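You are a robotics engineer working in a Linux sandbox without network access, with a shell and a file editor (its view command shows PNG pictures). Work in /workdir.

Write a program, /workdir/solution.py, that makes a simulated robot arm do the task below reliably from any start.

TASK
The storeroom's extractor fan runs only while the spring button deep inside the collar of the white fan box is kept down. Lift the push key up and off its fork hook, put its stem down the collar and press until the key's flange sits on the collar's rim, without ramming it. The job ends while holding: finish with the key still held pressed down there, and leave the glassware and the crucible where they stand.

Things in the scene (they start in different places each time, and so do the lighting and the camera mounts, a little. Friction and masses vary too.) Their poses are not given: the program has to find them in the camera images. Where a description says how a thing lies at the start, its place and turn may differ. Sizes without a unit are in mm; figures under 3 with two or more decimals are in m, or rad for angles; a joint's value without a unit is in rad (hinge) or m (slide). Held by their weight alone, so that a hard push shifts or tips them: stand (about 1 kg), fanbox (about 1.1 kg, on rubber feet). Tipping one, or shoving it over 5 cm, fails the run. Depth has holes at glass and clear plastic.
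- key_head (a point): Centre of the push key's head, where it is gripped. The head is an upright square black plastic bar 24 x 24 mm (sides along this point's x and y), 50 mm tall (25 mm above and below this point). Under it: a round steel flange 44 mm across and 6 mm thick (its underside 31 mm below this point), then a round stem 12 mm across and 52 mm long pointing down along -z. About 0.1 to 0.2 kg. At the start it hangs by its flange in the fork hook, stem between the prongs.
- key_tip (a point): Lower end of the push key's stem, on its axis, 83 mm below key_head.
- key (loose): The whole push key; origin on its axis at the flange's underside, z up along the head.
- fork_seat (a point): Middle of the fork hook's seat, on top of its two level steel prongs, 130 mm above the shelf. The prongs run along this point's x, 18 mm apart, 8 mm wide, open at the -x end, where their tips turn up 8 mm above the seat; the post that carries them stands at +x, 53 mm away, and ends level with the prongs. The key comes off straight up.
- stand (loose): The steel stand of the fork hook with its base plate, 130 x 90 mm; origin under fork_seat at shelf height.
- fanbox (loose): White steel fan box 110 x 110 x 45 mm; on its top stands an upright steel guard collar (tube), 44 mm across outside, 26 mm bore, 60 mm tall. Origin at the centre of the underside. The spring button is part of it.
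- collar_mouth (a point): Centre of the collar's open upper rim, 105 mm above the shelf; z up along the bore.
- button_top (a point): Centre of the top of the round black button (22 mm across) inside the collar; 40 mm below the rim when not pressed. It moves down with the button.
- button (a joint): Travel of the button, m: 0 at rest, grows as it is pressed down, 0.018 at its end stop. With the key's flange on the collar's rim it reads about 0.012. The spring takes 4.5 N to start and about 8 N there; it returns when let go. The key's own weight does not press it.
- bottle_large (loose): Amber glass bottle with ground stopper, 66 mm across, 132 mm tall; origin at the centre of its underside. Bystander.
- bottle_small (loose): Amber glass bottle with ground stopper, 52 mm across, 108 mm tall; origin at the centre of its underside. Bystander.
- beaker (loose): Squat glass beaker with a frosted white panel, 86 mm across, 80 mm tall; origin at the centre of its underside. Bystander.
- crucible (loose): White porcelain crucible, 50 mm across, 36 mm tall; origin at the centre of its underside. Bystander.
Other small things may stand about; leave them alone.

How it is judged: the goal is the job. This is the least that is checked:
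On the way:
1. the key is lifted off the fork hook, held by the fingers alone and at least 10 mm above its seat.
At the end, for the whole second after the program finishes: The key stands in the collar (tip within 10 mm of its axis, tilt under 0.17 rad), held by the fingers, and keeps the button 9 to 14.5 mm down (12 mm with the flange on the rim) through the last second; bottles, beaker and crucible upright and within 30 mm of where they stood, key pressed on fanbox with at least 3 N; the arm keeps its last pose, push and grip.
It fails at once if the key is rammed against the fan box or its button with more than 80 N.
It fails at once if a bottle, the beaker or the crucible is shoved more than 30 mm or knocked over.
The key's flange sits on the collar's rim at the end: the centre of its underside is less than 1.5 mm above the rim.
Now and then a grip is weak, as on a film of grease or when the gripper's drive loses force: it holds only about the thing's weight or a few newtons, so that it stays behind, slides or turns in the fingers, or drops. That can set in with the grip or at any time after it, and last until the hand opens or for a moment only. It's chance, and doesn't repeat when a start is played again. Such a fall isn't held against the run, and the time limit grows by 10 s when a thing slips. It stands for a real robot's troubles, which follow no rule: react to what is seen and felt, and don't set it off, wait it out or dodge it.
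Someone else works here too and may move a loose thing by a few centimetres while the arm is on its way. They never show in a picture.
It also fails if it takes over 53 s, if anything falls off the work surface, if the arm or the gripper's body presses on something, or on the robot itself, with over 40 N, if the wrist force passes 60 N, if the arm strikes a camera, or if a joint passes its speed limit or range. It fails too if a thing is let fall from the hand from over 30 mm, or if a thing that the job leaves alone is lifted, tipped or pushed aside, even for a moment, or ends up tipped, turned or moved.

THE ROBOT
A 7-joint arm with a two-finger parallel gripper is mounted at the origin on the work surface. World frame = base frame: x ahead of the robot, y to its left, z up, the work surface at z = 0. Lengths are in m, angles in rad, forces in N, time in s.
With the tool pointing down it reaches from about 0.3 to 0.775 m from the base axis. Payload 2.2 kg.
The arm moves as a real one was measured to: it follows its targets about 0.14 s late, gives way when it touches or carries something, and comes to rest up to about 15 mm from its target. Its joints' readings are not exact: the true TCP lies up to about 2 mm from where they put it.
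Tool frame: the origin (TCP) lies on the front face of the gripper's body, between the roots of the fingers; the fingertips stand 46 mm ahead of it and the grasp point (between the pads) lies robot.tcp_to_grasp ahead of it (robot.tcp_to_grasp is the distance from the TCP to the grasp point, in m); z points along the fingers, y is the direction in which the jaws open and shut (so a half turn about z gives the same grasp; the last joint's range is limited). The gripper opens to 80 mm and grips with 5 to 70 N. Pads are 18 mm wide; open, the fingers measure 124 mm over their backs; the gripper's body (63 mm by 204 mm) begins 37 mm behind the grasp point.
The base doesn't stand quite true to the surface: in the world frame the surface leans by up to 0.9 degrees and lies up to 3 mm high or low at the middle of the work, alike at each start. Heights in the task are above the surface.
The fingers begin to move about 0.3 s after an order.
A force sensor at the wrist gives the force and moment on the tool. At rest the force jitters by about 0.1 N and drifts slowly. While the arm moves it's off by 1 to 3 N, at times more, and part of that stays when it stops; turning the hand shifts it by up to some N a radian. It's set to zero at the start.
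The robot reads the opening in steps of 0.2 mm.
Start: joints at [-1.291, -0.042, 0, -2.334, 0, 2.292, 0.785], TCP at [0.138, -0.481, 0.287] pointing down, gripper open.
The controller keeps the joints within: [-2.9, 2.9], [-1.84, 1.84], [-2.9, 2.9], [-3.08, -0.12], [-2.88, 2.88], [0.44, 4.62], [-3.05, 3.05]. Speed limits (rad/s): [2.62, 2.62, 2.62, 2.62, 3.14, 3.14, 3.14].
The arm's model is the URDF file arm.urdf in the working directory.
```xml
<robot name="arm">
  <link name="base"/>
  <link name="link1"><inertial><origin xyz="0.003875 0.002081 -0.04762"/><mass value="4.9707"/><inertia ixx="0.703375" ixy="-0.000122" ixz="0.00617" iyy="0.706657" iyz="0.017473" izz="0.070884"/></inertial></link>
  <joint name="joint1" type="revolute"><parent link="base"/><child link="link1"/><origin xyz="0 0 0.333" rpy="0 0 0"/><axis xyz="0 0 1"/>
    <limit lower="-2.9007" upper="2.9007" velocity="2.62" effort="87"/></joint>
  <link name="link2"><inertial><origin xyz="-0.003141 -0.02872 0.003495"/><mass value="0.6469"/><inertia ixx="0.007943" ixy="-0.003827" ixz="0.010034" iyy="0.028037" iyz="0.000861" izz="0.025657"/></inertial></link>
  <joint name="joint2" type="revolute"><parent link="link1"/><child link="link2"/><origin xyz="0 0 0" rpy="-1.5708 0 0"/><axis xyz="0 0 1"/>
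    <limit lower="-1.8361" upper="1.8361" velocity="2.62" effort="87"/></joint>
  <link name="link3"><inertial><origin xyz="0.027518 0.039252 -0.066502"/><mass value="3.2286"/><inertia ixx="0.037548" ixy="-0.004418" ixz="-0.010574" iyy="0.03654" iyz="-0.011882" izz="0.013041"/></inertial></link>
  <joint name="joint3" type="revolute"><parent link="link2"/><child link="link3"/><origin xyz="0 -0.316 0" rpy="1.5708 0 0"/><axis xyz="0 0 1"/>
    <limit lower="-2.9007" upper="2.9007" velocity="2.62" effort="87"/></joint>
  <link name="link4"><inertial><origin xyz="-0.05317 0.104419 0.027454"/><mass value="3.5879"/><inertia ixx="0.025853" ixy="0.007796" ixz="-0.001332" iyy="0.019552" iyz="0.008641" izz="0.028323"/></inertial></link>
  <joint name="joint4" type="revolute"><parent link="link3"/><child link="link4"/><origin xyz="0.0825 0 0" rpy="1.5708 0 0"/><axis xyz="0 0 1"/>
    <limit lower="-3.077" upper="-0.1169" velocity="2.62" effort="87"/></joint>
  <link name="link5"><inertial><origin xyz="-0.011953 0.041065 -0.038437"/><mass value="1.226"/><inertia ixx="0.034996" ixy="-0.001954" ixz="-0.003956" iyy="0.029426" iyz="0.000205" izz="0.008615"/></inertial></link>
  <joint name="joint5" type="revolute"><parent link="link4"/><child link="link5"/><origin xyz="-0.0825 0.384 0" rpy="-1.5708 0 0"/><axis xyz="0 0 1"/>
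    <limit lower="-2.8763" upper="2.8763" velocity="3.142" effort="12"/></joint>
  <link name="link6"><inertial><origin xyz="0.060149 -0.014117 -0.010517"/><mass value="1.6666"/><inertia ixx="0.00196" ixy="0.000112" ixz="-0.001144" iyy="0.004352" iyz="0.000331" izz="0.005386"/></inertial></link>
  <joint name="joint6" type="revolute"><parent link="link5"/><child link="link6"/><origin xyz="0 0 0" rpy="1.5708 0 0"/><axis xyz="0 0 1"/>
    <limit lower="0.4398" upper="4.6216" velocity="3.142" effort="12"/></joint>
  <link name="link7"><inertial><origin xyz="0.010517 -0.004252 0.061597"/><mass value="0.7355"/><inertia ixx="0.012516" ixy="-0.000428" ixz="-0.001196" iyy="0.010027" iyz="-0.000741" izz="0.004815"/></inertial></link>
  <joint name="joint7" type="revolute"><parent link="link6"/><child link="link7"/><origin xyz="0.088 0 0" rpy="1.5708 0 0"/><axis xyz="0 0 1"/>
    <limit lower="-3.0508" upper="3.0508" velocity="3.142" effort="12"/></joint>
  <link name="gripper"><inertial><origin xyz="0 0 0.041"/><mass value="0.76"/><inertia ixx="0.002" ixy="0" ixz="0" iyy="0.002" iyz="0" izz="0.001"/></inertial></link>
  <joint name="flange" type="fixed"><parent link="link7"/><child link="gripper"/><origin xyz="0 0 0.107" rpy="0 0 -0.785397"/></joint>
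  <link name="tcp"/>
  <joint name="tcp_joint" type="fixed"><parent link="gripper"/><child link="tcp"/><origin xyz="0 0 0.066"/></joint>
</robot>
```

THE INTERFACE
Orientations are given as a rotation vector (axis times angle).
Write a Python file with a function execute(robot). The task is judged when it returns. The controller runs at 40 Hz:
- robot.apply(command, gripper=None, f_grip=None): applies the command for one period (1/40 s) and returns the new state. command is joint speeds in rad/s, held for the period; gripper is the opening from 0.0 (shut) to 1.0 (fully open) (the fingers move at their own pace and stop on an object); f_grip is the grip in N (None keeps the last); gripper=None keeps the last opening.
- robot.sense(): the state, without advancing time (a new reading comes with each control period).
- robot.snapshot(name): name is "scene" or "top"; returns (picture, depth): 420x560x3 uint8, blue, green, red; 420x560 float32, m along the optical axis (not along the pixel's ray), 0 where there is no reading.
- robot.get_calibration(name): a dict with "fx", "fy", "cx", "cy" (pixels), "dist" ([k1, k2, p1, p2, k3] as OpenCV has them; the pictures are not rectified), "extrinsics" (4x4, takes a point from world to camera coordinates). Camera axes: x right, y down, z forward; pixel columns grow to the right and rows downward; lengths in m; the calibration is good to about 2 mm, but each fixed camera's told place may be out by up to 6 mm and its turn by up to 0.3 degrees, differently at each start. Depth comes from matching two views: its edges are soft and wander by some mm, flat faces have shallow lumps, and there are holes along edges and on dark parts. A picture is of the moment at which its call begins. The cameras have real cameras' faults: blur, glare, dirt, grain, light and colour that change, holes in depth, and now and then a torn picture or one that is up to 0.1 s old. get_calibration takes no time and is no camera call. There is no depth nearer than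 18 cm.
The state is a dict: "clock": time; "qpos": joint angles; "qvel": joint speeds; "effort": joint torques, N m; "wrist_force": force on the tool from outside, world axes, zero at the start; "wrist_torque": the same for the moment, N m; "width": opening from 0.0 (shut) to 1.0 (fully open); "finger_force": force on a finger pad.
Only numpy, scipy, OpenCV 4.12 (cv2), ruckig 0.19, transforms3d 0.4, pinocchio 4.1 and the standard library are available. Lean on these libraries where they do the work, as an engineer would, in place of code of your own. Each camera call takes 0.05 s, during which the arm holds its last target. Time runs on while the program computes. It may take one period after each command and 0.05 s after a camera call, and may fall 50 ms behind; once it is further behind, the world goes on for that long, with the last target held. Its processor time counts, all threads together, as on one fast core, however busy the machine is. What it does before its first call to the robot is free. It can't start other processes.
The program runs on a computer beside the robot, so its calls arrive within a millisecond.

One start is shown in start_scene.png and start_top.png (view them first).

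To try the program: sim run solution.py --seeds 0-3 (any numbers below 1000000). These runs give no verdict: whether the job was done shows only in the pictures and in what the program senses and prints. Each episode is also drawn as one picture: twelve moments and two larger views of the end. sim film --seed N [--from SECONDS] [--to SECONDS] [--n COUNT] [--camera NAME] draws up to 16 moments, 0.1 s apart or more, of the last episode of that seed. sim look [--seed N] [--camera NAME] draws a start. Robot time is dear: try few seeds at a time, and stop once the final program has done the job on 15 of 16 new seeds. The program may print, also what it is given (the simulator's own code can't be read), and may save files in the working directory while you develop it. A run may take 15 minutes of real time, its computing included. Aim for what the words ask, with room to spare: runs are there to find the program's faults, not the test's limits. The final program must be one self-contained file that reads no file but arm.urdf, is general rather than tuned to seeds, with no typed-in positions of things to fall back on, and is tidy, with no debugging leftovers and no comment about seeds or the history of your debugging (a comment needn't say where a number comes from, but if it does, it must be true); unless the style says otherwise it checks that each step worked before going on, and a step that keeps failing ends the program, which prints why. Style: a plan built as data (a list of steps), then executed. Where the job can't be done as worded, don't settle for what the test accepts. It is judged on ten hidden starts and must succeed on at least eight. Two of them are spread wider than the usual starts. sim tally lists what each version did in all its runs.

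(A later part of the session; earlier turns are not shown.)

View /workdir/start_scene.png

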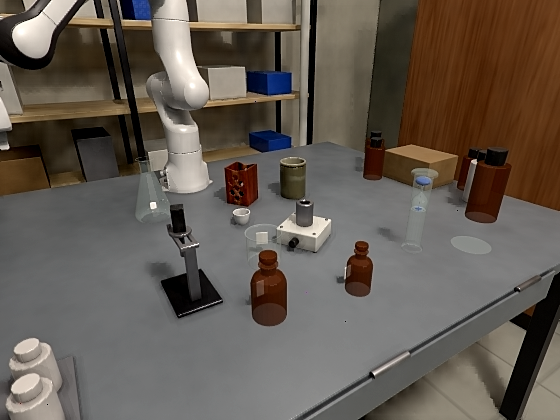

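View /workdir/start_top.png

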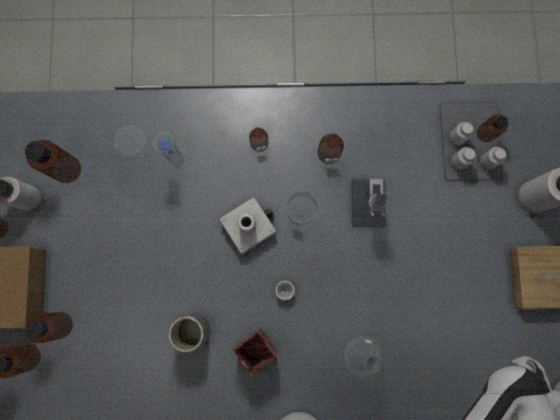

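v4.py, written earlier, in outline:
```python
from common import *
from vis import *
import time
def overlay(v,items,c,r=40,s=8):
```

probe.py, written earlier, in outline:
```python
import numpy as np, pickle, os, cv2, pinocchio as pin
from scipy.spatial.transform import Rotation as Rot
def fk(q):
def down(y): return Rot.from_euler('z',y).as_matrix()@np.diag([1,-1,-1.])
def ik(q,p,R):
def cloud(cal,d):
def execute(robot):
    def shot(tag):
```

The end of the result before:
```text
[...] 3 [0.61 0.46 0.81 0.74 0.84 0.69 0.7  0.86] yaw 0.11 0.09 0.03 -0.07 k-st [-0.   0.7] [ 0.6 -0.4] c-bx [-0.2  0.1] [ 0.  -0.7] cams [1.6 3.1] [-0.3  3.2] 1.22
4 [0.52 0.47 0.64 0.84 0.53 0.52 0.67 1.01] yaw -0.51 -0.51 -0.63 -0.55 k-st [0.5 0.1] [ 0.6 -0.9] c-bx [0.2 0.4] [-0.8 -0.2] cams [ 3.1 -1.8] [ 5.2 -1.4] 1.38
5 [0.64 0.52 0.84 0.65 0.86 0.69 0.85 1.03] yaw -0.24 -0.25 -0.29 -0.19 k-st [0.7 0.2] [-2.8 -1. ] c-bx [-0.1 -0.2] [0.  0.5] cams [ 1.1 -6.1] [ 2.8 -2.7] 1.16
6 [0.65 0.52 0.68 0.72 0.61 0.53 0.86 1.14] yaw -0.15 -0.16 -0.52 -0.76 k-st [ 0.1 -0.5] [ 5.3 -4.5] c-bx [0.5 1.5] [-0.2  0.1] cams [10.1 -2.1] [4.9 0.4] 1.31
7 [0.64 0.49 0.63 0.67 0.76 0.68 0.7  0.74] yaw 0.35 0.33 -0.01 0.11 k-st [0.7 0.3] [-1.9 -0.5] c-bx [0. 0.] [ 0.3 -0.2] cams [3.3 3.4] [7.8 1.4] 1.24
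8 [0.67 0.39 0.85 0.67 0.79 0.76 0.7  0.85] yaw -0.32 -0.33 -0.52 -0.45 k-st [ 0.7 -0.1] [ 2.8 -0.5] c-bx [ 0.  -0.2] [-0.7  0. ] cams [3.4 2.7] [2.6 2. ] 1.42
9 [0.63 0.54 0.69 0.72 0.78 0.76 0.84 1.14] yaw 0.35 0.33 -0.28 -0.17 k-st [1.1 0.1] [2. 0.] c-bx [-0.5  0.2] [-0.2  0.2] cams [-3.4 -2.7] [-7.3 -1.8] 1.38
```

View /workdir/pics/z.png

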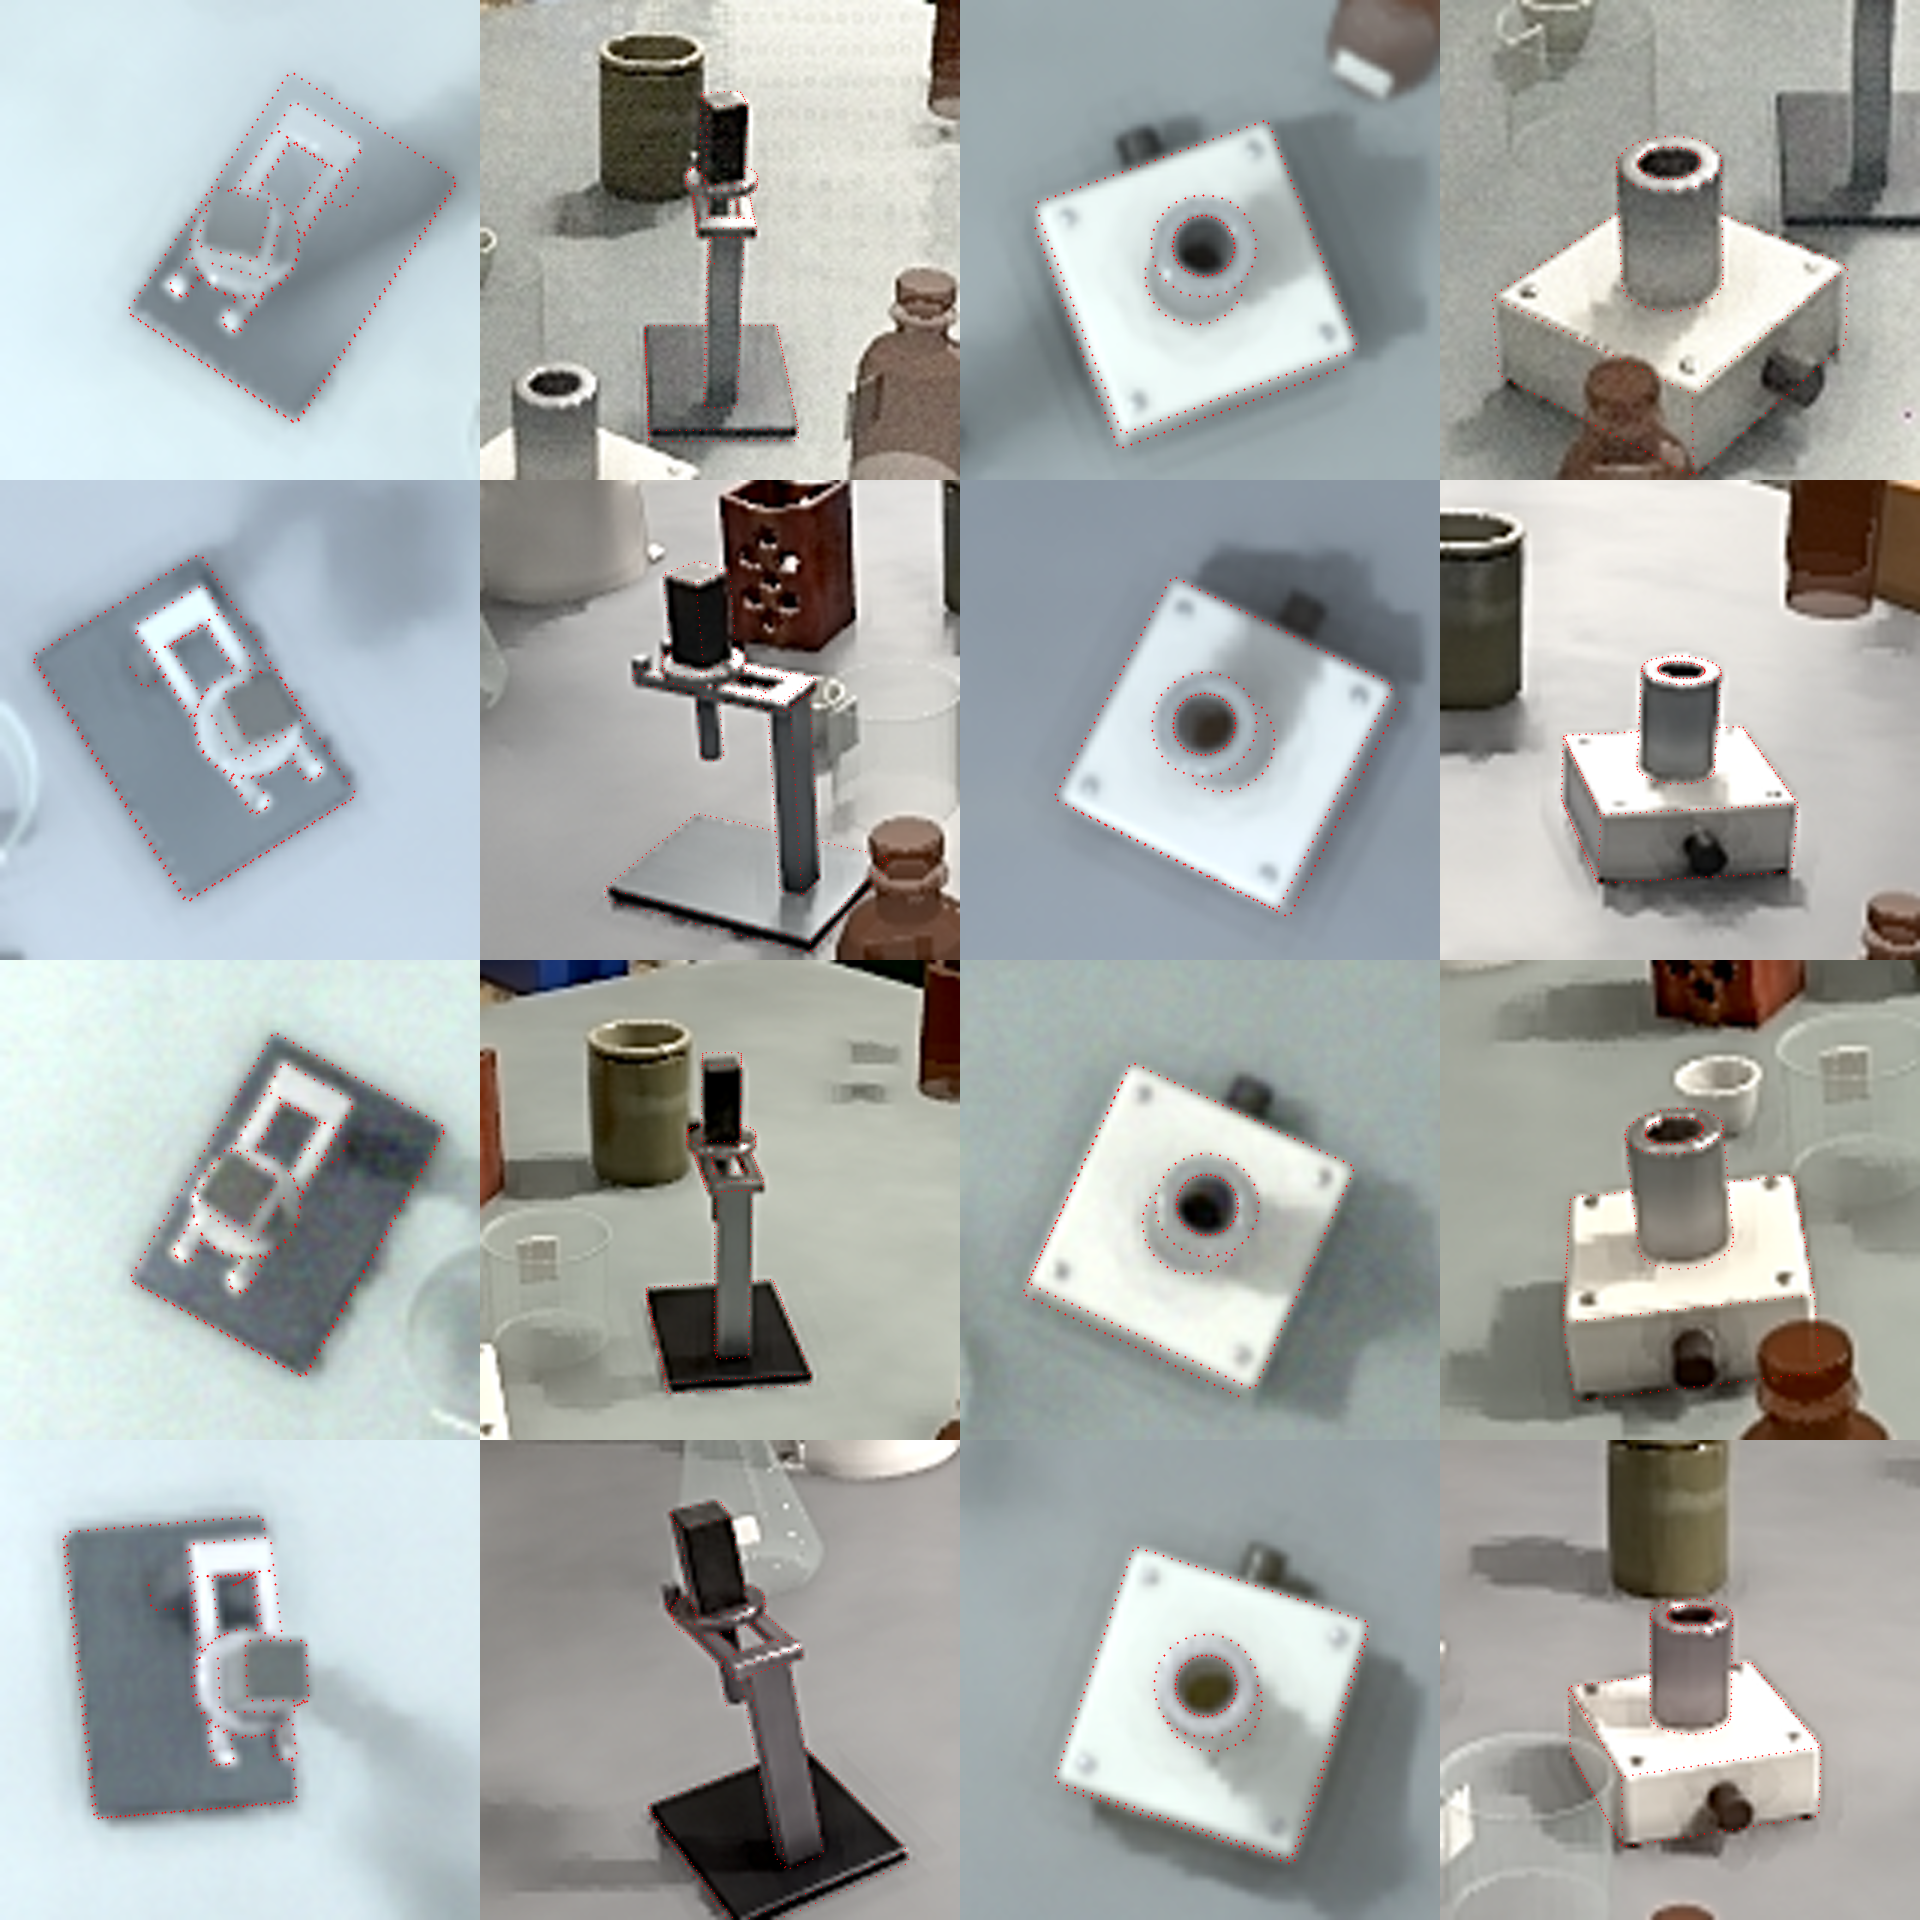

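```bash
cd /workdir; cat > v5.py <<'E'
from v4 import *
from probe import fk
from scipy.optimize import minimize
for n,gi in((0,2),(1,1)):
  q=pickle.load(open(f'data/q{n}.pkl','rb'));g=load(gi)
  for o in q['shots'][1:]:
    p,R=fk(o['state']['qpos']);T=pin.SE3(R,p);out=[]
    for c in('top','scene'):
        v=View(Camera(g[c+'_cal']),o[c]);P=apply(T.inverse(),v.cloud());r=np.hypot(P[...,0],P[...,1])
        if c=='top':
            Q=P[(r<.03)&(P[...,2]<-.2)];W=apply(T,Q)-p;co=np.linalg.lstsq(np.c_[W[:,:2]-W[:,:2].mean(0),np.ones(len(W))],W[:,2],rcond=None)[0]
            h=-np.median(Q[:,2]);best=[]
            C=pin.SE3(R@np.diag([1,-1,-1.]),T.act(np.array([0,0,-h])))
            for D in range(56,80,1):
                f,s=v.fit([Tube(D,(-.01,0))],C,.015);best.append((s,D,(f.translation-C.translation)*1e3))
            print(n,o['tag'],'h',round(h,4),co.round(3),max(best,key=lambda b:b[0]))
E
OMP_NUM_THREADS=1 python3 v5.py
cat > v6.py <<'E'
from v4 import *
def fork(a): 
    x0,x1,x2,th,w,pl,px,p0,p1=a
    return [Block((x0, x1), (9, 17), (-th, 0)), Block((x0, x1), (-17, -9), (-th, 0)),Block((x1, x2), (-17, 17), (-th, 0)), Block((p0,p1), (-w, w), (-130+pl, -th)),Block((px, px+130), (-45, 45), (-130, -130+pl))]
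S=[]
for n in range(10):
    g=load(n);V={c:View(Camera(g[c+'_cal']),g[c]) for c in('top','scene')}
    for v in V.values():level(v)
    t=V['top'];s=V['scene'];P=t.cloud();ok=(P[...,0]>.35)&(P[...,0]<.76)&(abs(P[...,1])<.36)
    k=np.median(P[ok&(P[...,2]>.165)&(P[...,2]<.2)],0)
    st,s1=t.fit(FORK,placed([*k[:2],.13]),.012,1.,hidden_by=KEY);S.append([t,st]);S.append([s,s.fit(FORK,st,.024,.1,hidden_by=KEY)[0]])
a=np.array([-32,46,60,6,10,8,-45,46,60.])
for it in range(2):
  for i in range(9):
    sc=[]
    for d in range(-4,5):
        b=a.copy();b[i]+=d;F=fork(b);sc.append(np.mean([v.match(v.outline(F,p,KEY),p,np.zeros((1,3)))[0] for v,p in S]))
    a[i]+=np.argmax(sc)-4
  print(a,max(sc))
  for e in S:e[1]=e[0].fit(fork(a),e[1],.003,.1,hidden_by=KEY)[0]
print(np.round([(S[i+1][1].translation-S[i][1].translation)[:2]*1e3 for i in range(0,20,2)],1))
E
OMP_NUM_THREADS=1 python3 v6.py
```

```text
0 high h 0.2554 [-0.092 -0.003  0.255] (np.float32(0.9898836), 65, array([ 3.99942116, -0.06755015,  0.00820629]))
0 open0 h 0.2558 [-0.113  0.035  0.255] (np.float32(0.9950825), 65, array([ 3.66547998, -0.06550151, -0.06641165]))
0 open-.5 h 0.2551 [-0.126  0.022  0.255] (np.float32(0.9780387), 65, array([ 3.88126791,  0.20656104, -0.06483077]))
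0 shut-.5 h 0.2551 [-0.124  0.024  0.255] (np.float32(0.98479295), 65, array([ 3.88128043,  0.20633086, -0.06481451]))
0 shut1 h 0.2553 [-0.121  0.013  0.255] (np.float32(0.9880474), 65, array([ 4.06735291,  0.08793142, -0.06681277]))
1 high h 0.2522 [-0.305  0.223  0.251] (np.float32(1.0457383), 65, array([-5.53287413,  8.75265291,  0.02435199]))
1 open0 h 0.2529 [-0.358  0.223  0.251] (np.float32(1.009245), 65, array([-6.17925288,  9.43381322,  0.20548534]))
1 open-.5 h 0.2526 [-0.359  0.263  0.251] (np.float32(1.0239857), 65, array([-6.05704103,  9.22840624,  0.19406449]))
1 shut-.5 h 0.2527 [-0.371  0.219  0.251] (np.float32(1.0230464), 65, array([-6.05678537,  9.22857374,  0.19407884]))
1 shut1 h 0.2521 [-0.31   0.26   0.251] (np.float32(1.0587113), 65, array([-5.91799416,  9.14995344,  0.18296144]))
[-33.  46.  61.   5.   9.   8. -45.  46.  59.] 0.6851988
[-33.  46.  61.   5.   9.   8. -45.  46.  59.] 0.6872242
[[ -2.4  -4.6]
 [  8.5 -12.6]
 [ -2.6  -3.4]
 [  1.4   4.2]
 [  2.6  -1.2]
 [  4.8  -5.4]
 [  5.1   1.6]
 [  7.9   4.8]
 [  1.4   3.1]
 [ -1.1  -2.5]]
```

```bash
cd /workdir; cat > v7.py <<'E'
from v4 import *
from probe import fk,m,d
np.set_printoptions(linewidth=200,suppress=True)
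ims=[]
for n,gi in((0,2),(1,1)):
  q=pickle.load(open(f'data/q{n}.pkl','rb'));g=load(gi)
  o=q['shots'][2];p,R=fk(o['state']['qpos']);T=pin.SE3(R,p);L=d.oMi[6].copy();print(L.rotation.round(2))
  v=View(Camera(g['top_cal']),sum([s['top'] for s in q['shots'][2:]],[]));off=[(3.9,0,0),(-6,9.2,0)][n]
  P=apply(L.inverse(),v.cloud()-np.array(off)/1e3)*1e3
  print(np.array([[np.median(P[(abs(P[...,0]-88-x)<3)&(abs(P[...,2]-y)<3)&(P[...,1]>0),1]) for x in range(-40,41,8)] for y in range(-32,33,16)]).round(1))
  C=pin.SE3(R@np.diag([1,-1,-1.]),T.act(np.array([0,0,-.254])))
  f=v.fit([Tube(65,(-.01,0))],C,.015)[0];ims.append(overlay(v,[([Tube(65,(-.01,0))],f)],f.translation,30))
  s=View(Camera(g['scene_cal']),o['scene']);u=s.camera.project(C.translation);print(u)
  ims.append(overlay(s,[([Tube(65,(-.01,0))],C)],C.translation,int(min(40,u[1]))) if u[1]>10 else ims[-1])
cv2.imwrite('pics/z.png',np.hstack(ims))
E
python3 v7.py 2>&1 | grep -v -i warn
```

View /workdir/pics/z.png

```text
  return _methods._mean(a, axis=axis, dtype=dtype,
  ret = ret.dtype.type(ret / rcount)
[[ 0.97  0.02  0.26]
 [ 0.26 -0.01 -0.97]
 [-0.01  1.   -0.02]]
[[ 4.4 33.9 63.  73.7 75.9 78.9 77.6 73.7  nan  nan  nan]
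 [67.9 80.8 84.7 83.9 83.4 82.8 82.2 80.4 76.9 67.4 55.8]
 [77.8 83.7 84.8 83.2 83.2 82.6 81.8 81.  79.6 72.8 51.9]
 [73.3 81.2 83.7 83.1 82.1 80.9 79.4 78.1 74.4 61.9 45. ]
 [54.5 62.1 69.1 73.4 73.4 71.2 68.5 56.6  nan 38.1  nan]]
[309.10232124   5.70001194]
[[ 0.98  0.01 -0.18]
 [-0.18 -0.01 -0.98]
 [-0.01  1.   -0.01]]
[[15.5  nan 25.4 47.3 67.7 73.7 76.2 73.  67.6  nan  nan]
 [60.8 72.2 81.6 83.5 82.  80.7 79.4 78.  71.9 54.5  nan]
 [77.4 81.9 85.4 84.8 82.7 80.3 79.3 78.  75.1 56.1 34.1]
 [76.4 81.  83.6 83.8 82.3 81.2 79.2 77.1 70.9 53.2  nan]
 [56.7 61.  68.7 73.8 74.6 71.6 63.5 54.5 48.6  nan  nan]]
[190.88184169   2.00690779]
```

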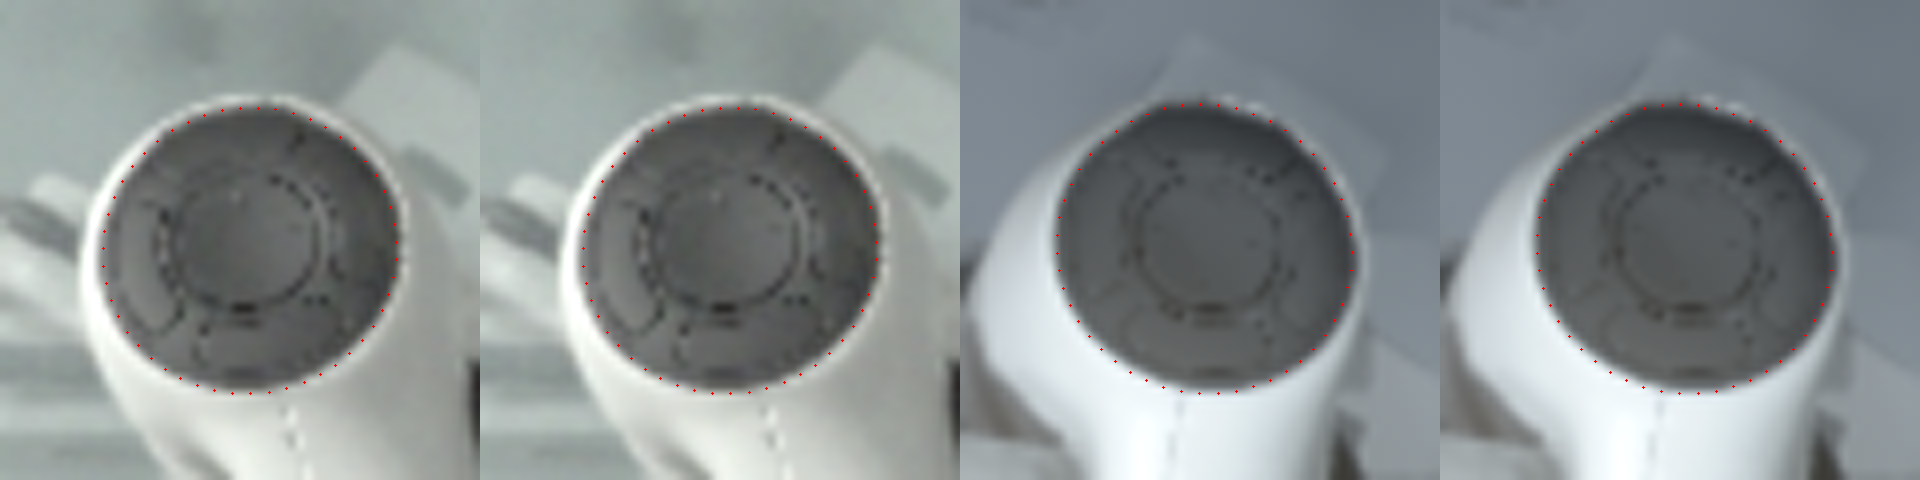

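```bash
cd /workdir; cat > probe2.py <<'E'
import numpy as np, pickle, pinocchio as pin
E
sed -n 2,13p probe.py >> probe2.py; cat >> probe2.py <<'E'
def execute(robot):
    s=robot.sense();S={'q':s['qpos'].copy()};S['p'],R=fk(S['q']);S['y']=np.arctan2(R[1,0],R[0,0]);log=[];S['c']=S['q'].copy();S['I']=np.zeros(7);S['s']=s
    def go(p,y,T,kp=0,ki=0,hold=.8):
        p0,y0=S['p'],S['y'];p=np.array(p)
        for i in range(1,int((T+hold)/DT)+1):
            t=min(1,i*DT/T);k=t**3*(10-15*t+6*t*t);S['p']=p0+(p-p0)*k;S['y']=y0+(y-y0)*k
            q=ik(S['q'],S['p'],down(S['y']));e=S['q']-S['s']['qpos'];S['I']+=ki*e*DT
            c=q+.12*(q-S['q'])/DT+kp*e+S['I'];v=np.clip((c-S['c'])/DT,-2,2);S['c']=S['c']+v*DT
            s=S['s']=robot.apply(v);S['q']=q
            log.append(np.r_[s['clock'],q,S['c'],s['qpos'],s['qvel'],s['effort'],s['wrist_force']])
    go([.5,0,.36],0,2.2)
    for kp,ki in((0,0),(1,5),(2.5,10)):
        go([.5,0,.3],0,1,kp,ki);go([.51,.01,.3],.1,.6,kp,ki);go([.51,.01,.36],.1,1,kp,ki);go([.6,.25,.36],.8,1.5,kp,ki);go([.5,0,.36],0,1.5,kp,ki)
    np.save('data/id.npy',log)
E
sim run probe2.py --seeds 3; cat > id.py <<'E'
from probe2 import *
import cv2
np.set_printoptions(linewidth=200,suppress=True,precision=3)
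L=np.load('data/id.npy');t=L[:,0];ref,c,q,qd,tau=[L[:,1+7*i:8+7*i] for i in range(5)]
print(np.diff(t).max())
g=np.array([pin.computeGeneralizedGravity(m,d,x).copy() for x in q]);Js=np.array([pin.computeFrameJacobian(m,d,x,F,pin.LOCAL_WORLD_ALIGNED) for x in q])
def plot(series,name,sc):
    im=np.full((len(series)*200,1800,3),255,np.uint8)
    for i,s in enumerate(series):
        for k in(-2,-1,0,1,2):cv2.line(im,(0,i*200+100+k*40),(1800,i*200+100+k*40),(200,200,200) if k else (0,0,0))
        for j in range(s.shape[1]):cv2.polylines(im,[np.c_[np.arange(len(s))*1800/len(s),i*200+100-np.clip(s[:,j]/sc[i]*40,-99,99)].astype(np.int32)],False,[(0,0,255),(0,160,0),(255,0,0),(0,150,200)][j])
    cv2.imwrite(name,im)
e=np.einsum('nij,nj->ni',Js,q-ref)
plot([e[:,:3],e[:,3:],(c-q)[:,:4],(c-q)[:,4:],(tau-g)[:,:4],(tau-g)[:,4:],qd[:,:4],L[:,-3:]],'pics/z.png',[.003,.01,.02,.02,1,.4,.1,2])
for dl in (0,1,2,3):
    E=np.roll(c,dl,0)-q;rows=[]
    def feats(E): return np.concatenate([E[:,:,None]*np.eye(7),np.einsum('nki,nkj,nj->ni',Js[:,:3],Js[:,:3],E)[...,None],np.einsum('nki,nkj,nj->ni',Js[:,3:],Js[:,3:],E)[...,None]],2)
    A=np.concatenate([feats(E),feats(-qd)],2)[5:].reshape(-1,18);y=(tau-g)[5:].ravel();x=np.linalg.lstsq(A,y,rcond=None)[0];print(dl,x,np.std(y-A@x))
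for j in range(7):
    k=abs(qd[:,j])>.02
    if k.sum()>5:print(j,k.sum(),np.linalg.lstsq(np.c_[np.sign(qd[k,j]),qd[k,j],np.ones(k.sum())],(c-q)[k,j],rcond=None)[0],np.linalg.lstsq(np.c_[np.sign(qd[k,j]),qd[k,j],np.ones(k.sum())],(tau-g)[k,j],rcond=None)[0])
E
python3 id.py
```

View /workdir/pics/z.png

```text
seed 3: ran (32.87 s)
  peaks (forces smoothed over 0.04 s; joint_speed as a share of its limit): {'wrist_N': 17.53, 'joint_speed': 0.87}
seed 3 drawn, picture: /workdir/pics/film_13_3.png
1 run
0.02500000000000213
0 [ 39.123  42.741  42.643  13.34   48.22   33.518   7.954 304.036   5.107   5.177   7.963  -1.935   4.381  11.01    3.633   0.023  23.036   1.891] 0.6262901172481622
1 [ 42.01   37.297  56.875  20.521  36.209  31.496  10.236 400.472  18.255   5.431   6.714   5.739   5.166   8.919   3.226   1.047  34.186   2.383] 0.20853710634648956
2 [ 46.206  27.174  70.882  21.988  29.051  32.508   7.958 530.665  20.145   5.5     4.394  10.612   4.636   6.205   3.097   1.378  48.448   0.532] 0.7657525107156913
3 [ 42.555  25.938  72.943  16.375  25.057  30.458  -0.641 561.296  16.53    4.406   3.452   4.16    2.456  -0.055   2.426   1.024  49.538  -1.652] 1.6843616519395268
0 550 [0.014 0.106 0.004] [ 0.929 -1.469  0.118]
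1 581 [ 0.014  0.2   -0.011] [ 1.345  0.392 -1.477]
2 474 [ 0.011  0.067 -0.002] [-0.674 30.314 -0.146]
3 633 [ 0.012  0.213 -0.003] [ 0.842 -0.011  0.647]
4 133 [ 0.025 -0.007  0.   ] [1.066 0.57  0.022]
5 503 [ 0.024  0.134 -0.003] [ 0.523 -0.123  0.02 ]
6 471 [0.027 0.088 0.006] [ 0.373  0.004 -0.   ]
```

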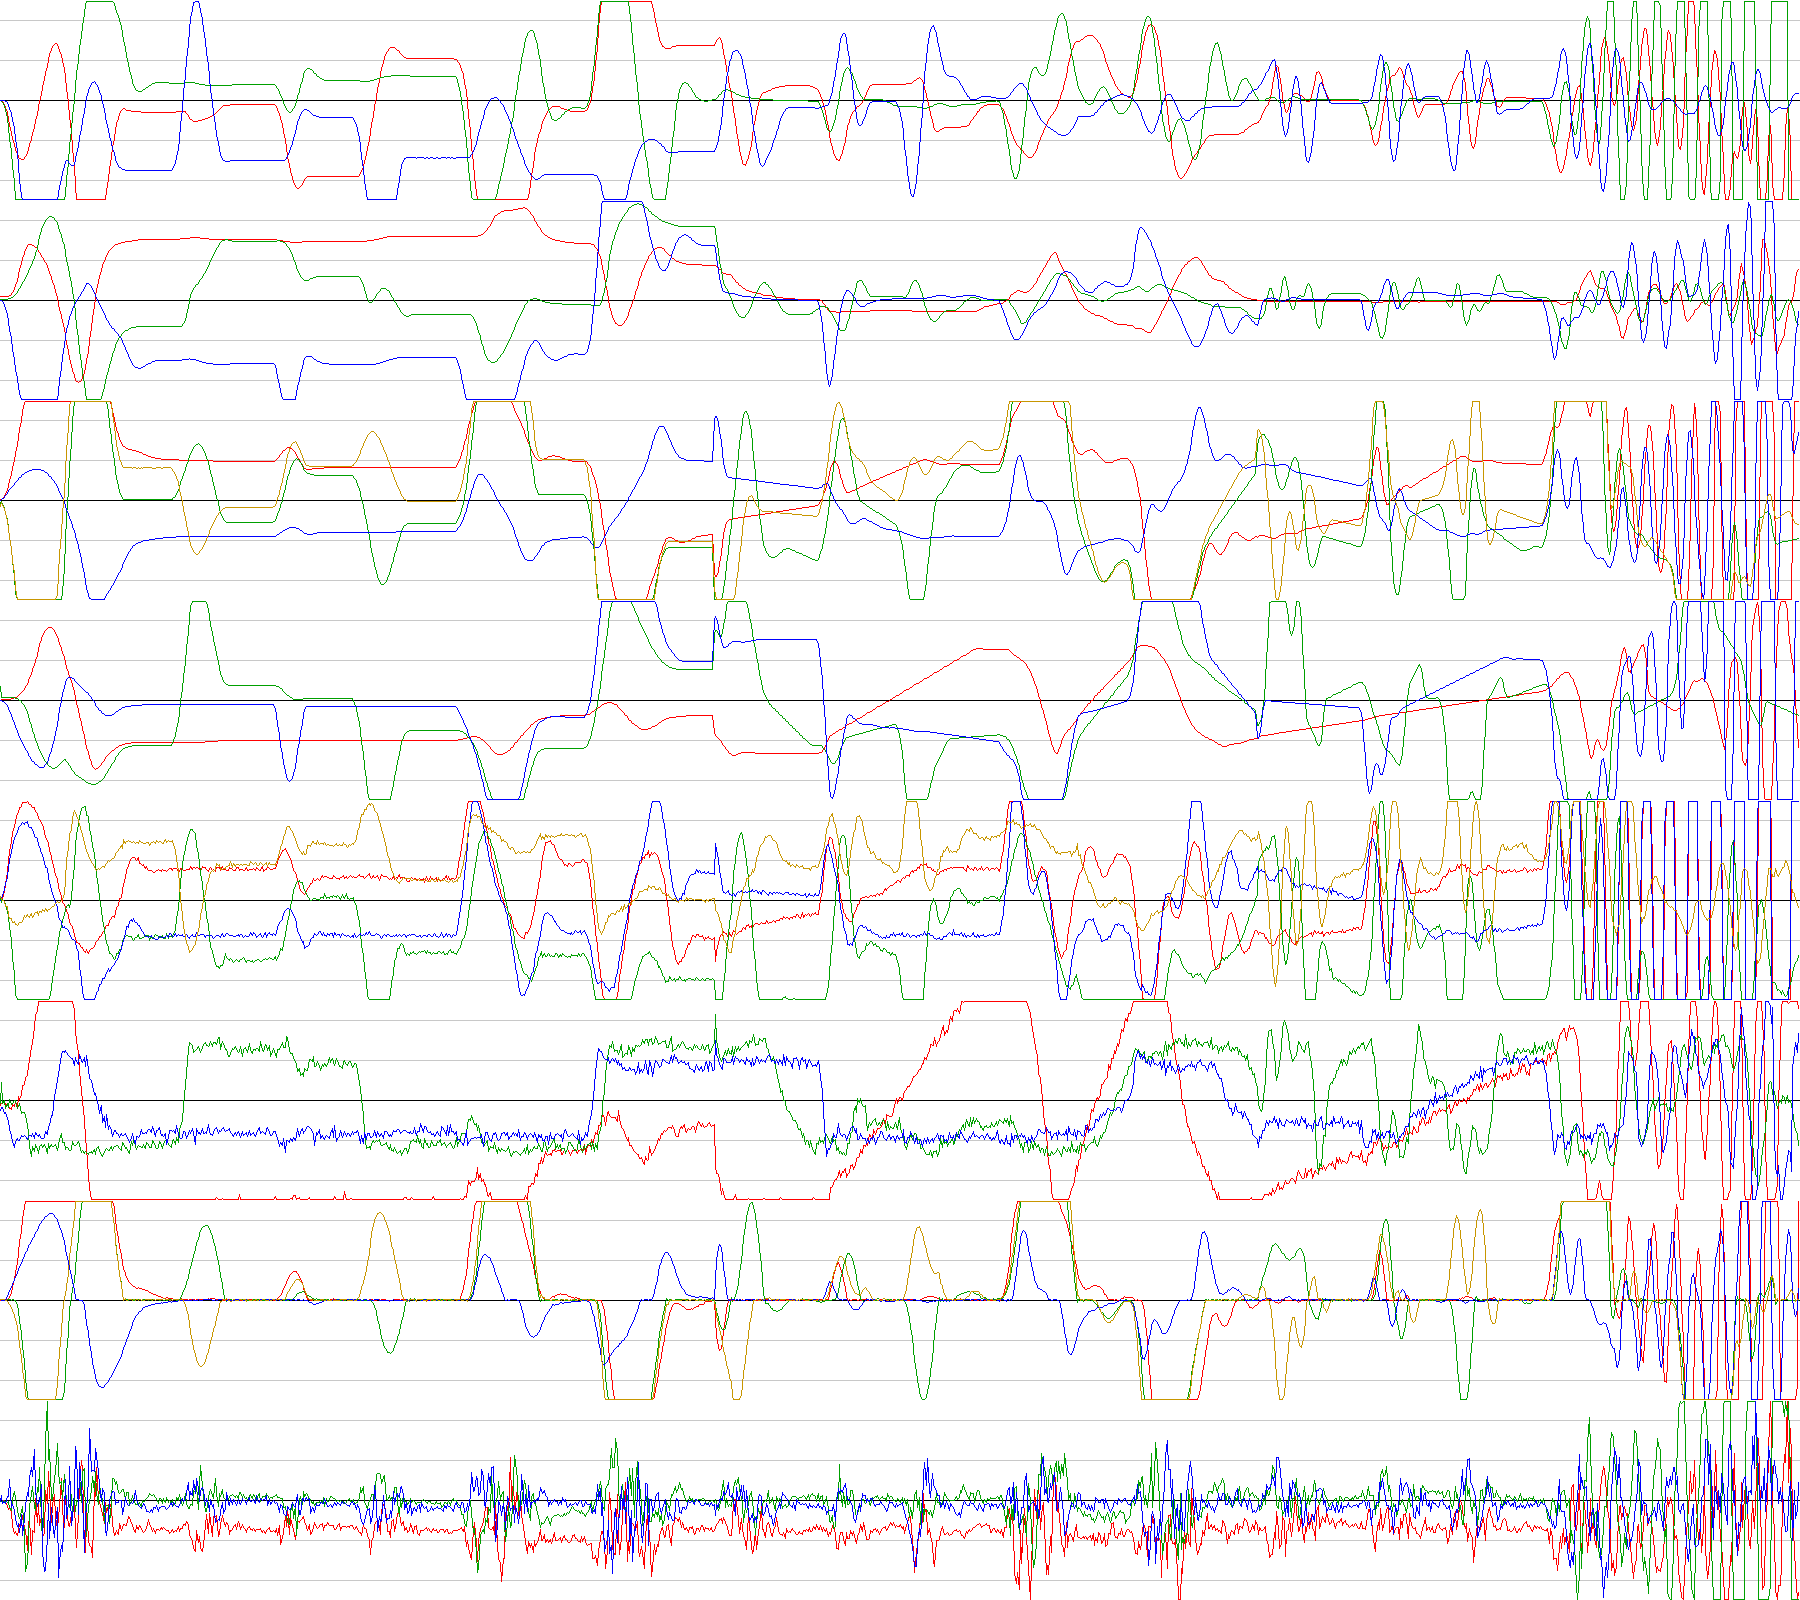

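```bash
cd /workdir; cat > tune.py <<'E'
from probe2 import *
np.set_printoptions(linewidth=200,suppress=True,precision=2)
Kq=np.array([42,37,57,20.5,36,31.5,10.2]);Dq=np.array([5.4,6.7,5.7,5.2,8.9,3.2,1.05]);fr=np.array([.85,1.25,.85,.8,1.05,.5,.37])
class Sim:
    def __init__(s,q):s.q=q.copy();s.v=np.zeros(7);s.c=[q.copy()]*2;s.bias=np.array([0,-1.2,0,.65,0,0,0])
    def step(s,c):
        s.c=[s.c[1],c.copy()];M=pin.crba(m,d,s.q).copy();M=np.triu(M)+np.triu(M,1).T+np.eye(7)*.1;J=pin.computeFrameJacobian(m,d,s.q,F,pin.LOCAL_WORLD_ALIGNED)
        K=np.diag(Kq)+400*J[:3].T@J[:3]+18*J[3:].T@J[3:];D=np.diag(Dq)+34*J[:3].T@J[:3]+2.4*J[3:].T@J[3:];h=DT/5
        for i in range(5):
            cc=s.c[0];Df=D+np.diag(fr/np.maximum(abs(s.v),.002))
            for _ in range(4):
                v=np.linalg.solve(M+h*Df,M@s.v+h*(K@(cc-s.q)-s.bias));Df=D+np.diag(fr/np.maximum(abs(v),.002))
            s.v=v;s.q=s.q+h*v
def run(kp,ki,lead,ff,w,acc=0):
    q=np.array([0,0,0,-2.2,0,2.2,.785])
    for _ in range(5):q=ik(q,np.array([.5,0,.3]),down(0))
    S=Sim(q);p0=np.array([.5,0,.3]);y0=0;I=np.zeros(7);out=[];vp=np.zeros(7)
    for p,y,T in(([.65,.25,.28],.8,1.8),([.654,.247,.28],.8,.4),([.654,.247,.22],.8,1.2),([.654,.247,.29],.8,1.2),([.45,-.2,.25],1.2,2),([.45,-.2,.17],1.2,2.5)):
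        p=np.array(p);E=[]
        for i in range(1,int((T+.6)/DT)+1):
            t=min(1,i*DT/T);k=t**3*(10-15*t+6*t*t);qn=ik(q,p0+(p-p0)*k,down(y0+(y-y0)*k));v=(qn-q)/DT;e=q-S.q;I+=ki*e*DT
            S.step(qn+lead*v+acc*(v-vp)/DT+kp*e+I+ff*np.array([.014,.014,.011,.012,.02,.02,.025])*np.tanh(v/w));q=qn;vp=v;E.append(fk(S.q)[0]-fk(q)[0])
        E=np.array(E)*1e3;out.append([np.linalg.norm(E[:,:2],axis=1).max(),np.linalg.norm(E[-12]),np.linalg.norm(E[-1])]);p0,y0=p,y
    return np.array(out).T
for a in((1,5,.12,0,.02),(1,5,.16,0,.02),(1,5,.16,1,.02),(1,5,.16,.7,.01),(1,4,.16,1,.005),(1,4,.16,.7,.01,.02),(1,5,.17,1,.01,.025),(.7,3,.17,1,.01,.025),(2.5,10,.12,0,.02)):print(a,*run(*a))
E
python3 tune.py
```

```text
(1, 5, 0.12, 0, 0.02) [6.23 2.34 0.93 0.83 8.97 1.79] [2.54 0.68 0.45 0.46 1.95 0.34] [2.42 0.67 0.38 0.33 1.85 0.51]
(1, 5, 0.16, 0, 0.02) [5.09 1.76 2.26 1.06 7.86 1.76] [1.44 1.43 0.5  0.61 1.86 0.27] [1.26 0.43 0.46 0.5  1.91 0.3 ]
(1, 5, 0.16, 1, 0.02) [7.02 6.38 1.69 1.36 8.34 2.65] [3.16 2.7  5.25 5.63 2.25 1.04] [2.75 0.96 2.27 2.   2.82 0.67]
(1, 5, 0.16, 0.7, 0.01) [5.73 5.92 1.63 0.64 7.96 2.41] [1.75 2.67 3.83 4.   1.97 0.98] [2.66 1.17 1.77 2.39 2.63 0.6 ]
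(1, 4, 0.16, 1, 0.005) [ 7.18 11.36  1.8   1.12  9.05  3.21] [2.93 3.61 5.77 6.07 3.26 1.89] [3.45 1.35 3.44 3.38 3.48 1.49]
(1, 4, 0.16, 0.7, 0.01, 0.02) [8.39 6.24 1.05 0.83 9.81 1.59] [2.5  2.31 2.48 2.56 2.03 1.05] [2.45 1.32 1.92 1.94 1.75 0.66]
(1, 5, 0.17, 1, 0.01, 0.025) [11.72  9.07  1.3   1.14 13.84  1.36] [3.22 3.17 3.71 3.85 1.13 1.17] [2.74 1.5  1.77 1.75 1.35 0.62]
(0.7, 3, 0.17, 1, 0.01, 0.025) [13.94 10.93  2.28  1.12 16.32  2.51] [3.87 4.09 4.36 4.53 3.36 2.15] [3.32 2.52 3.88 3.77 2.69 1.67]
(2.5, 10, 0.12, 0, 0.02) [5.05 1.99 1.68 1.22 6.29 1.03] [2.6  1.   0.39 0.55 2.24 0.44] [1.4  0.25 0.34 0.15 1.17 0.38]
```

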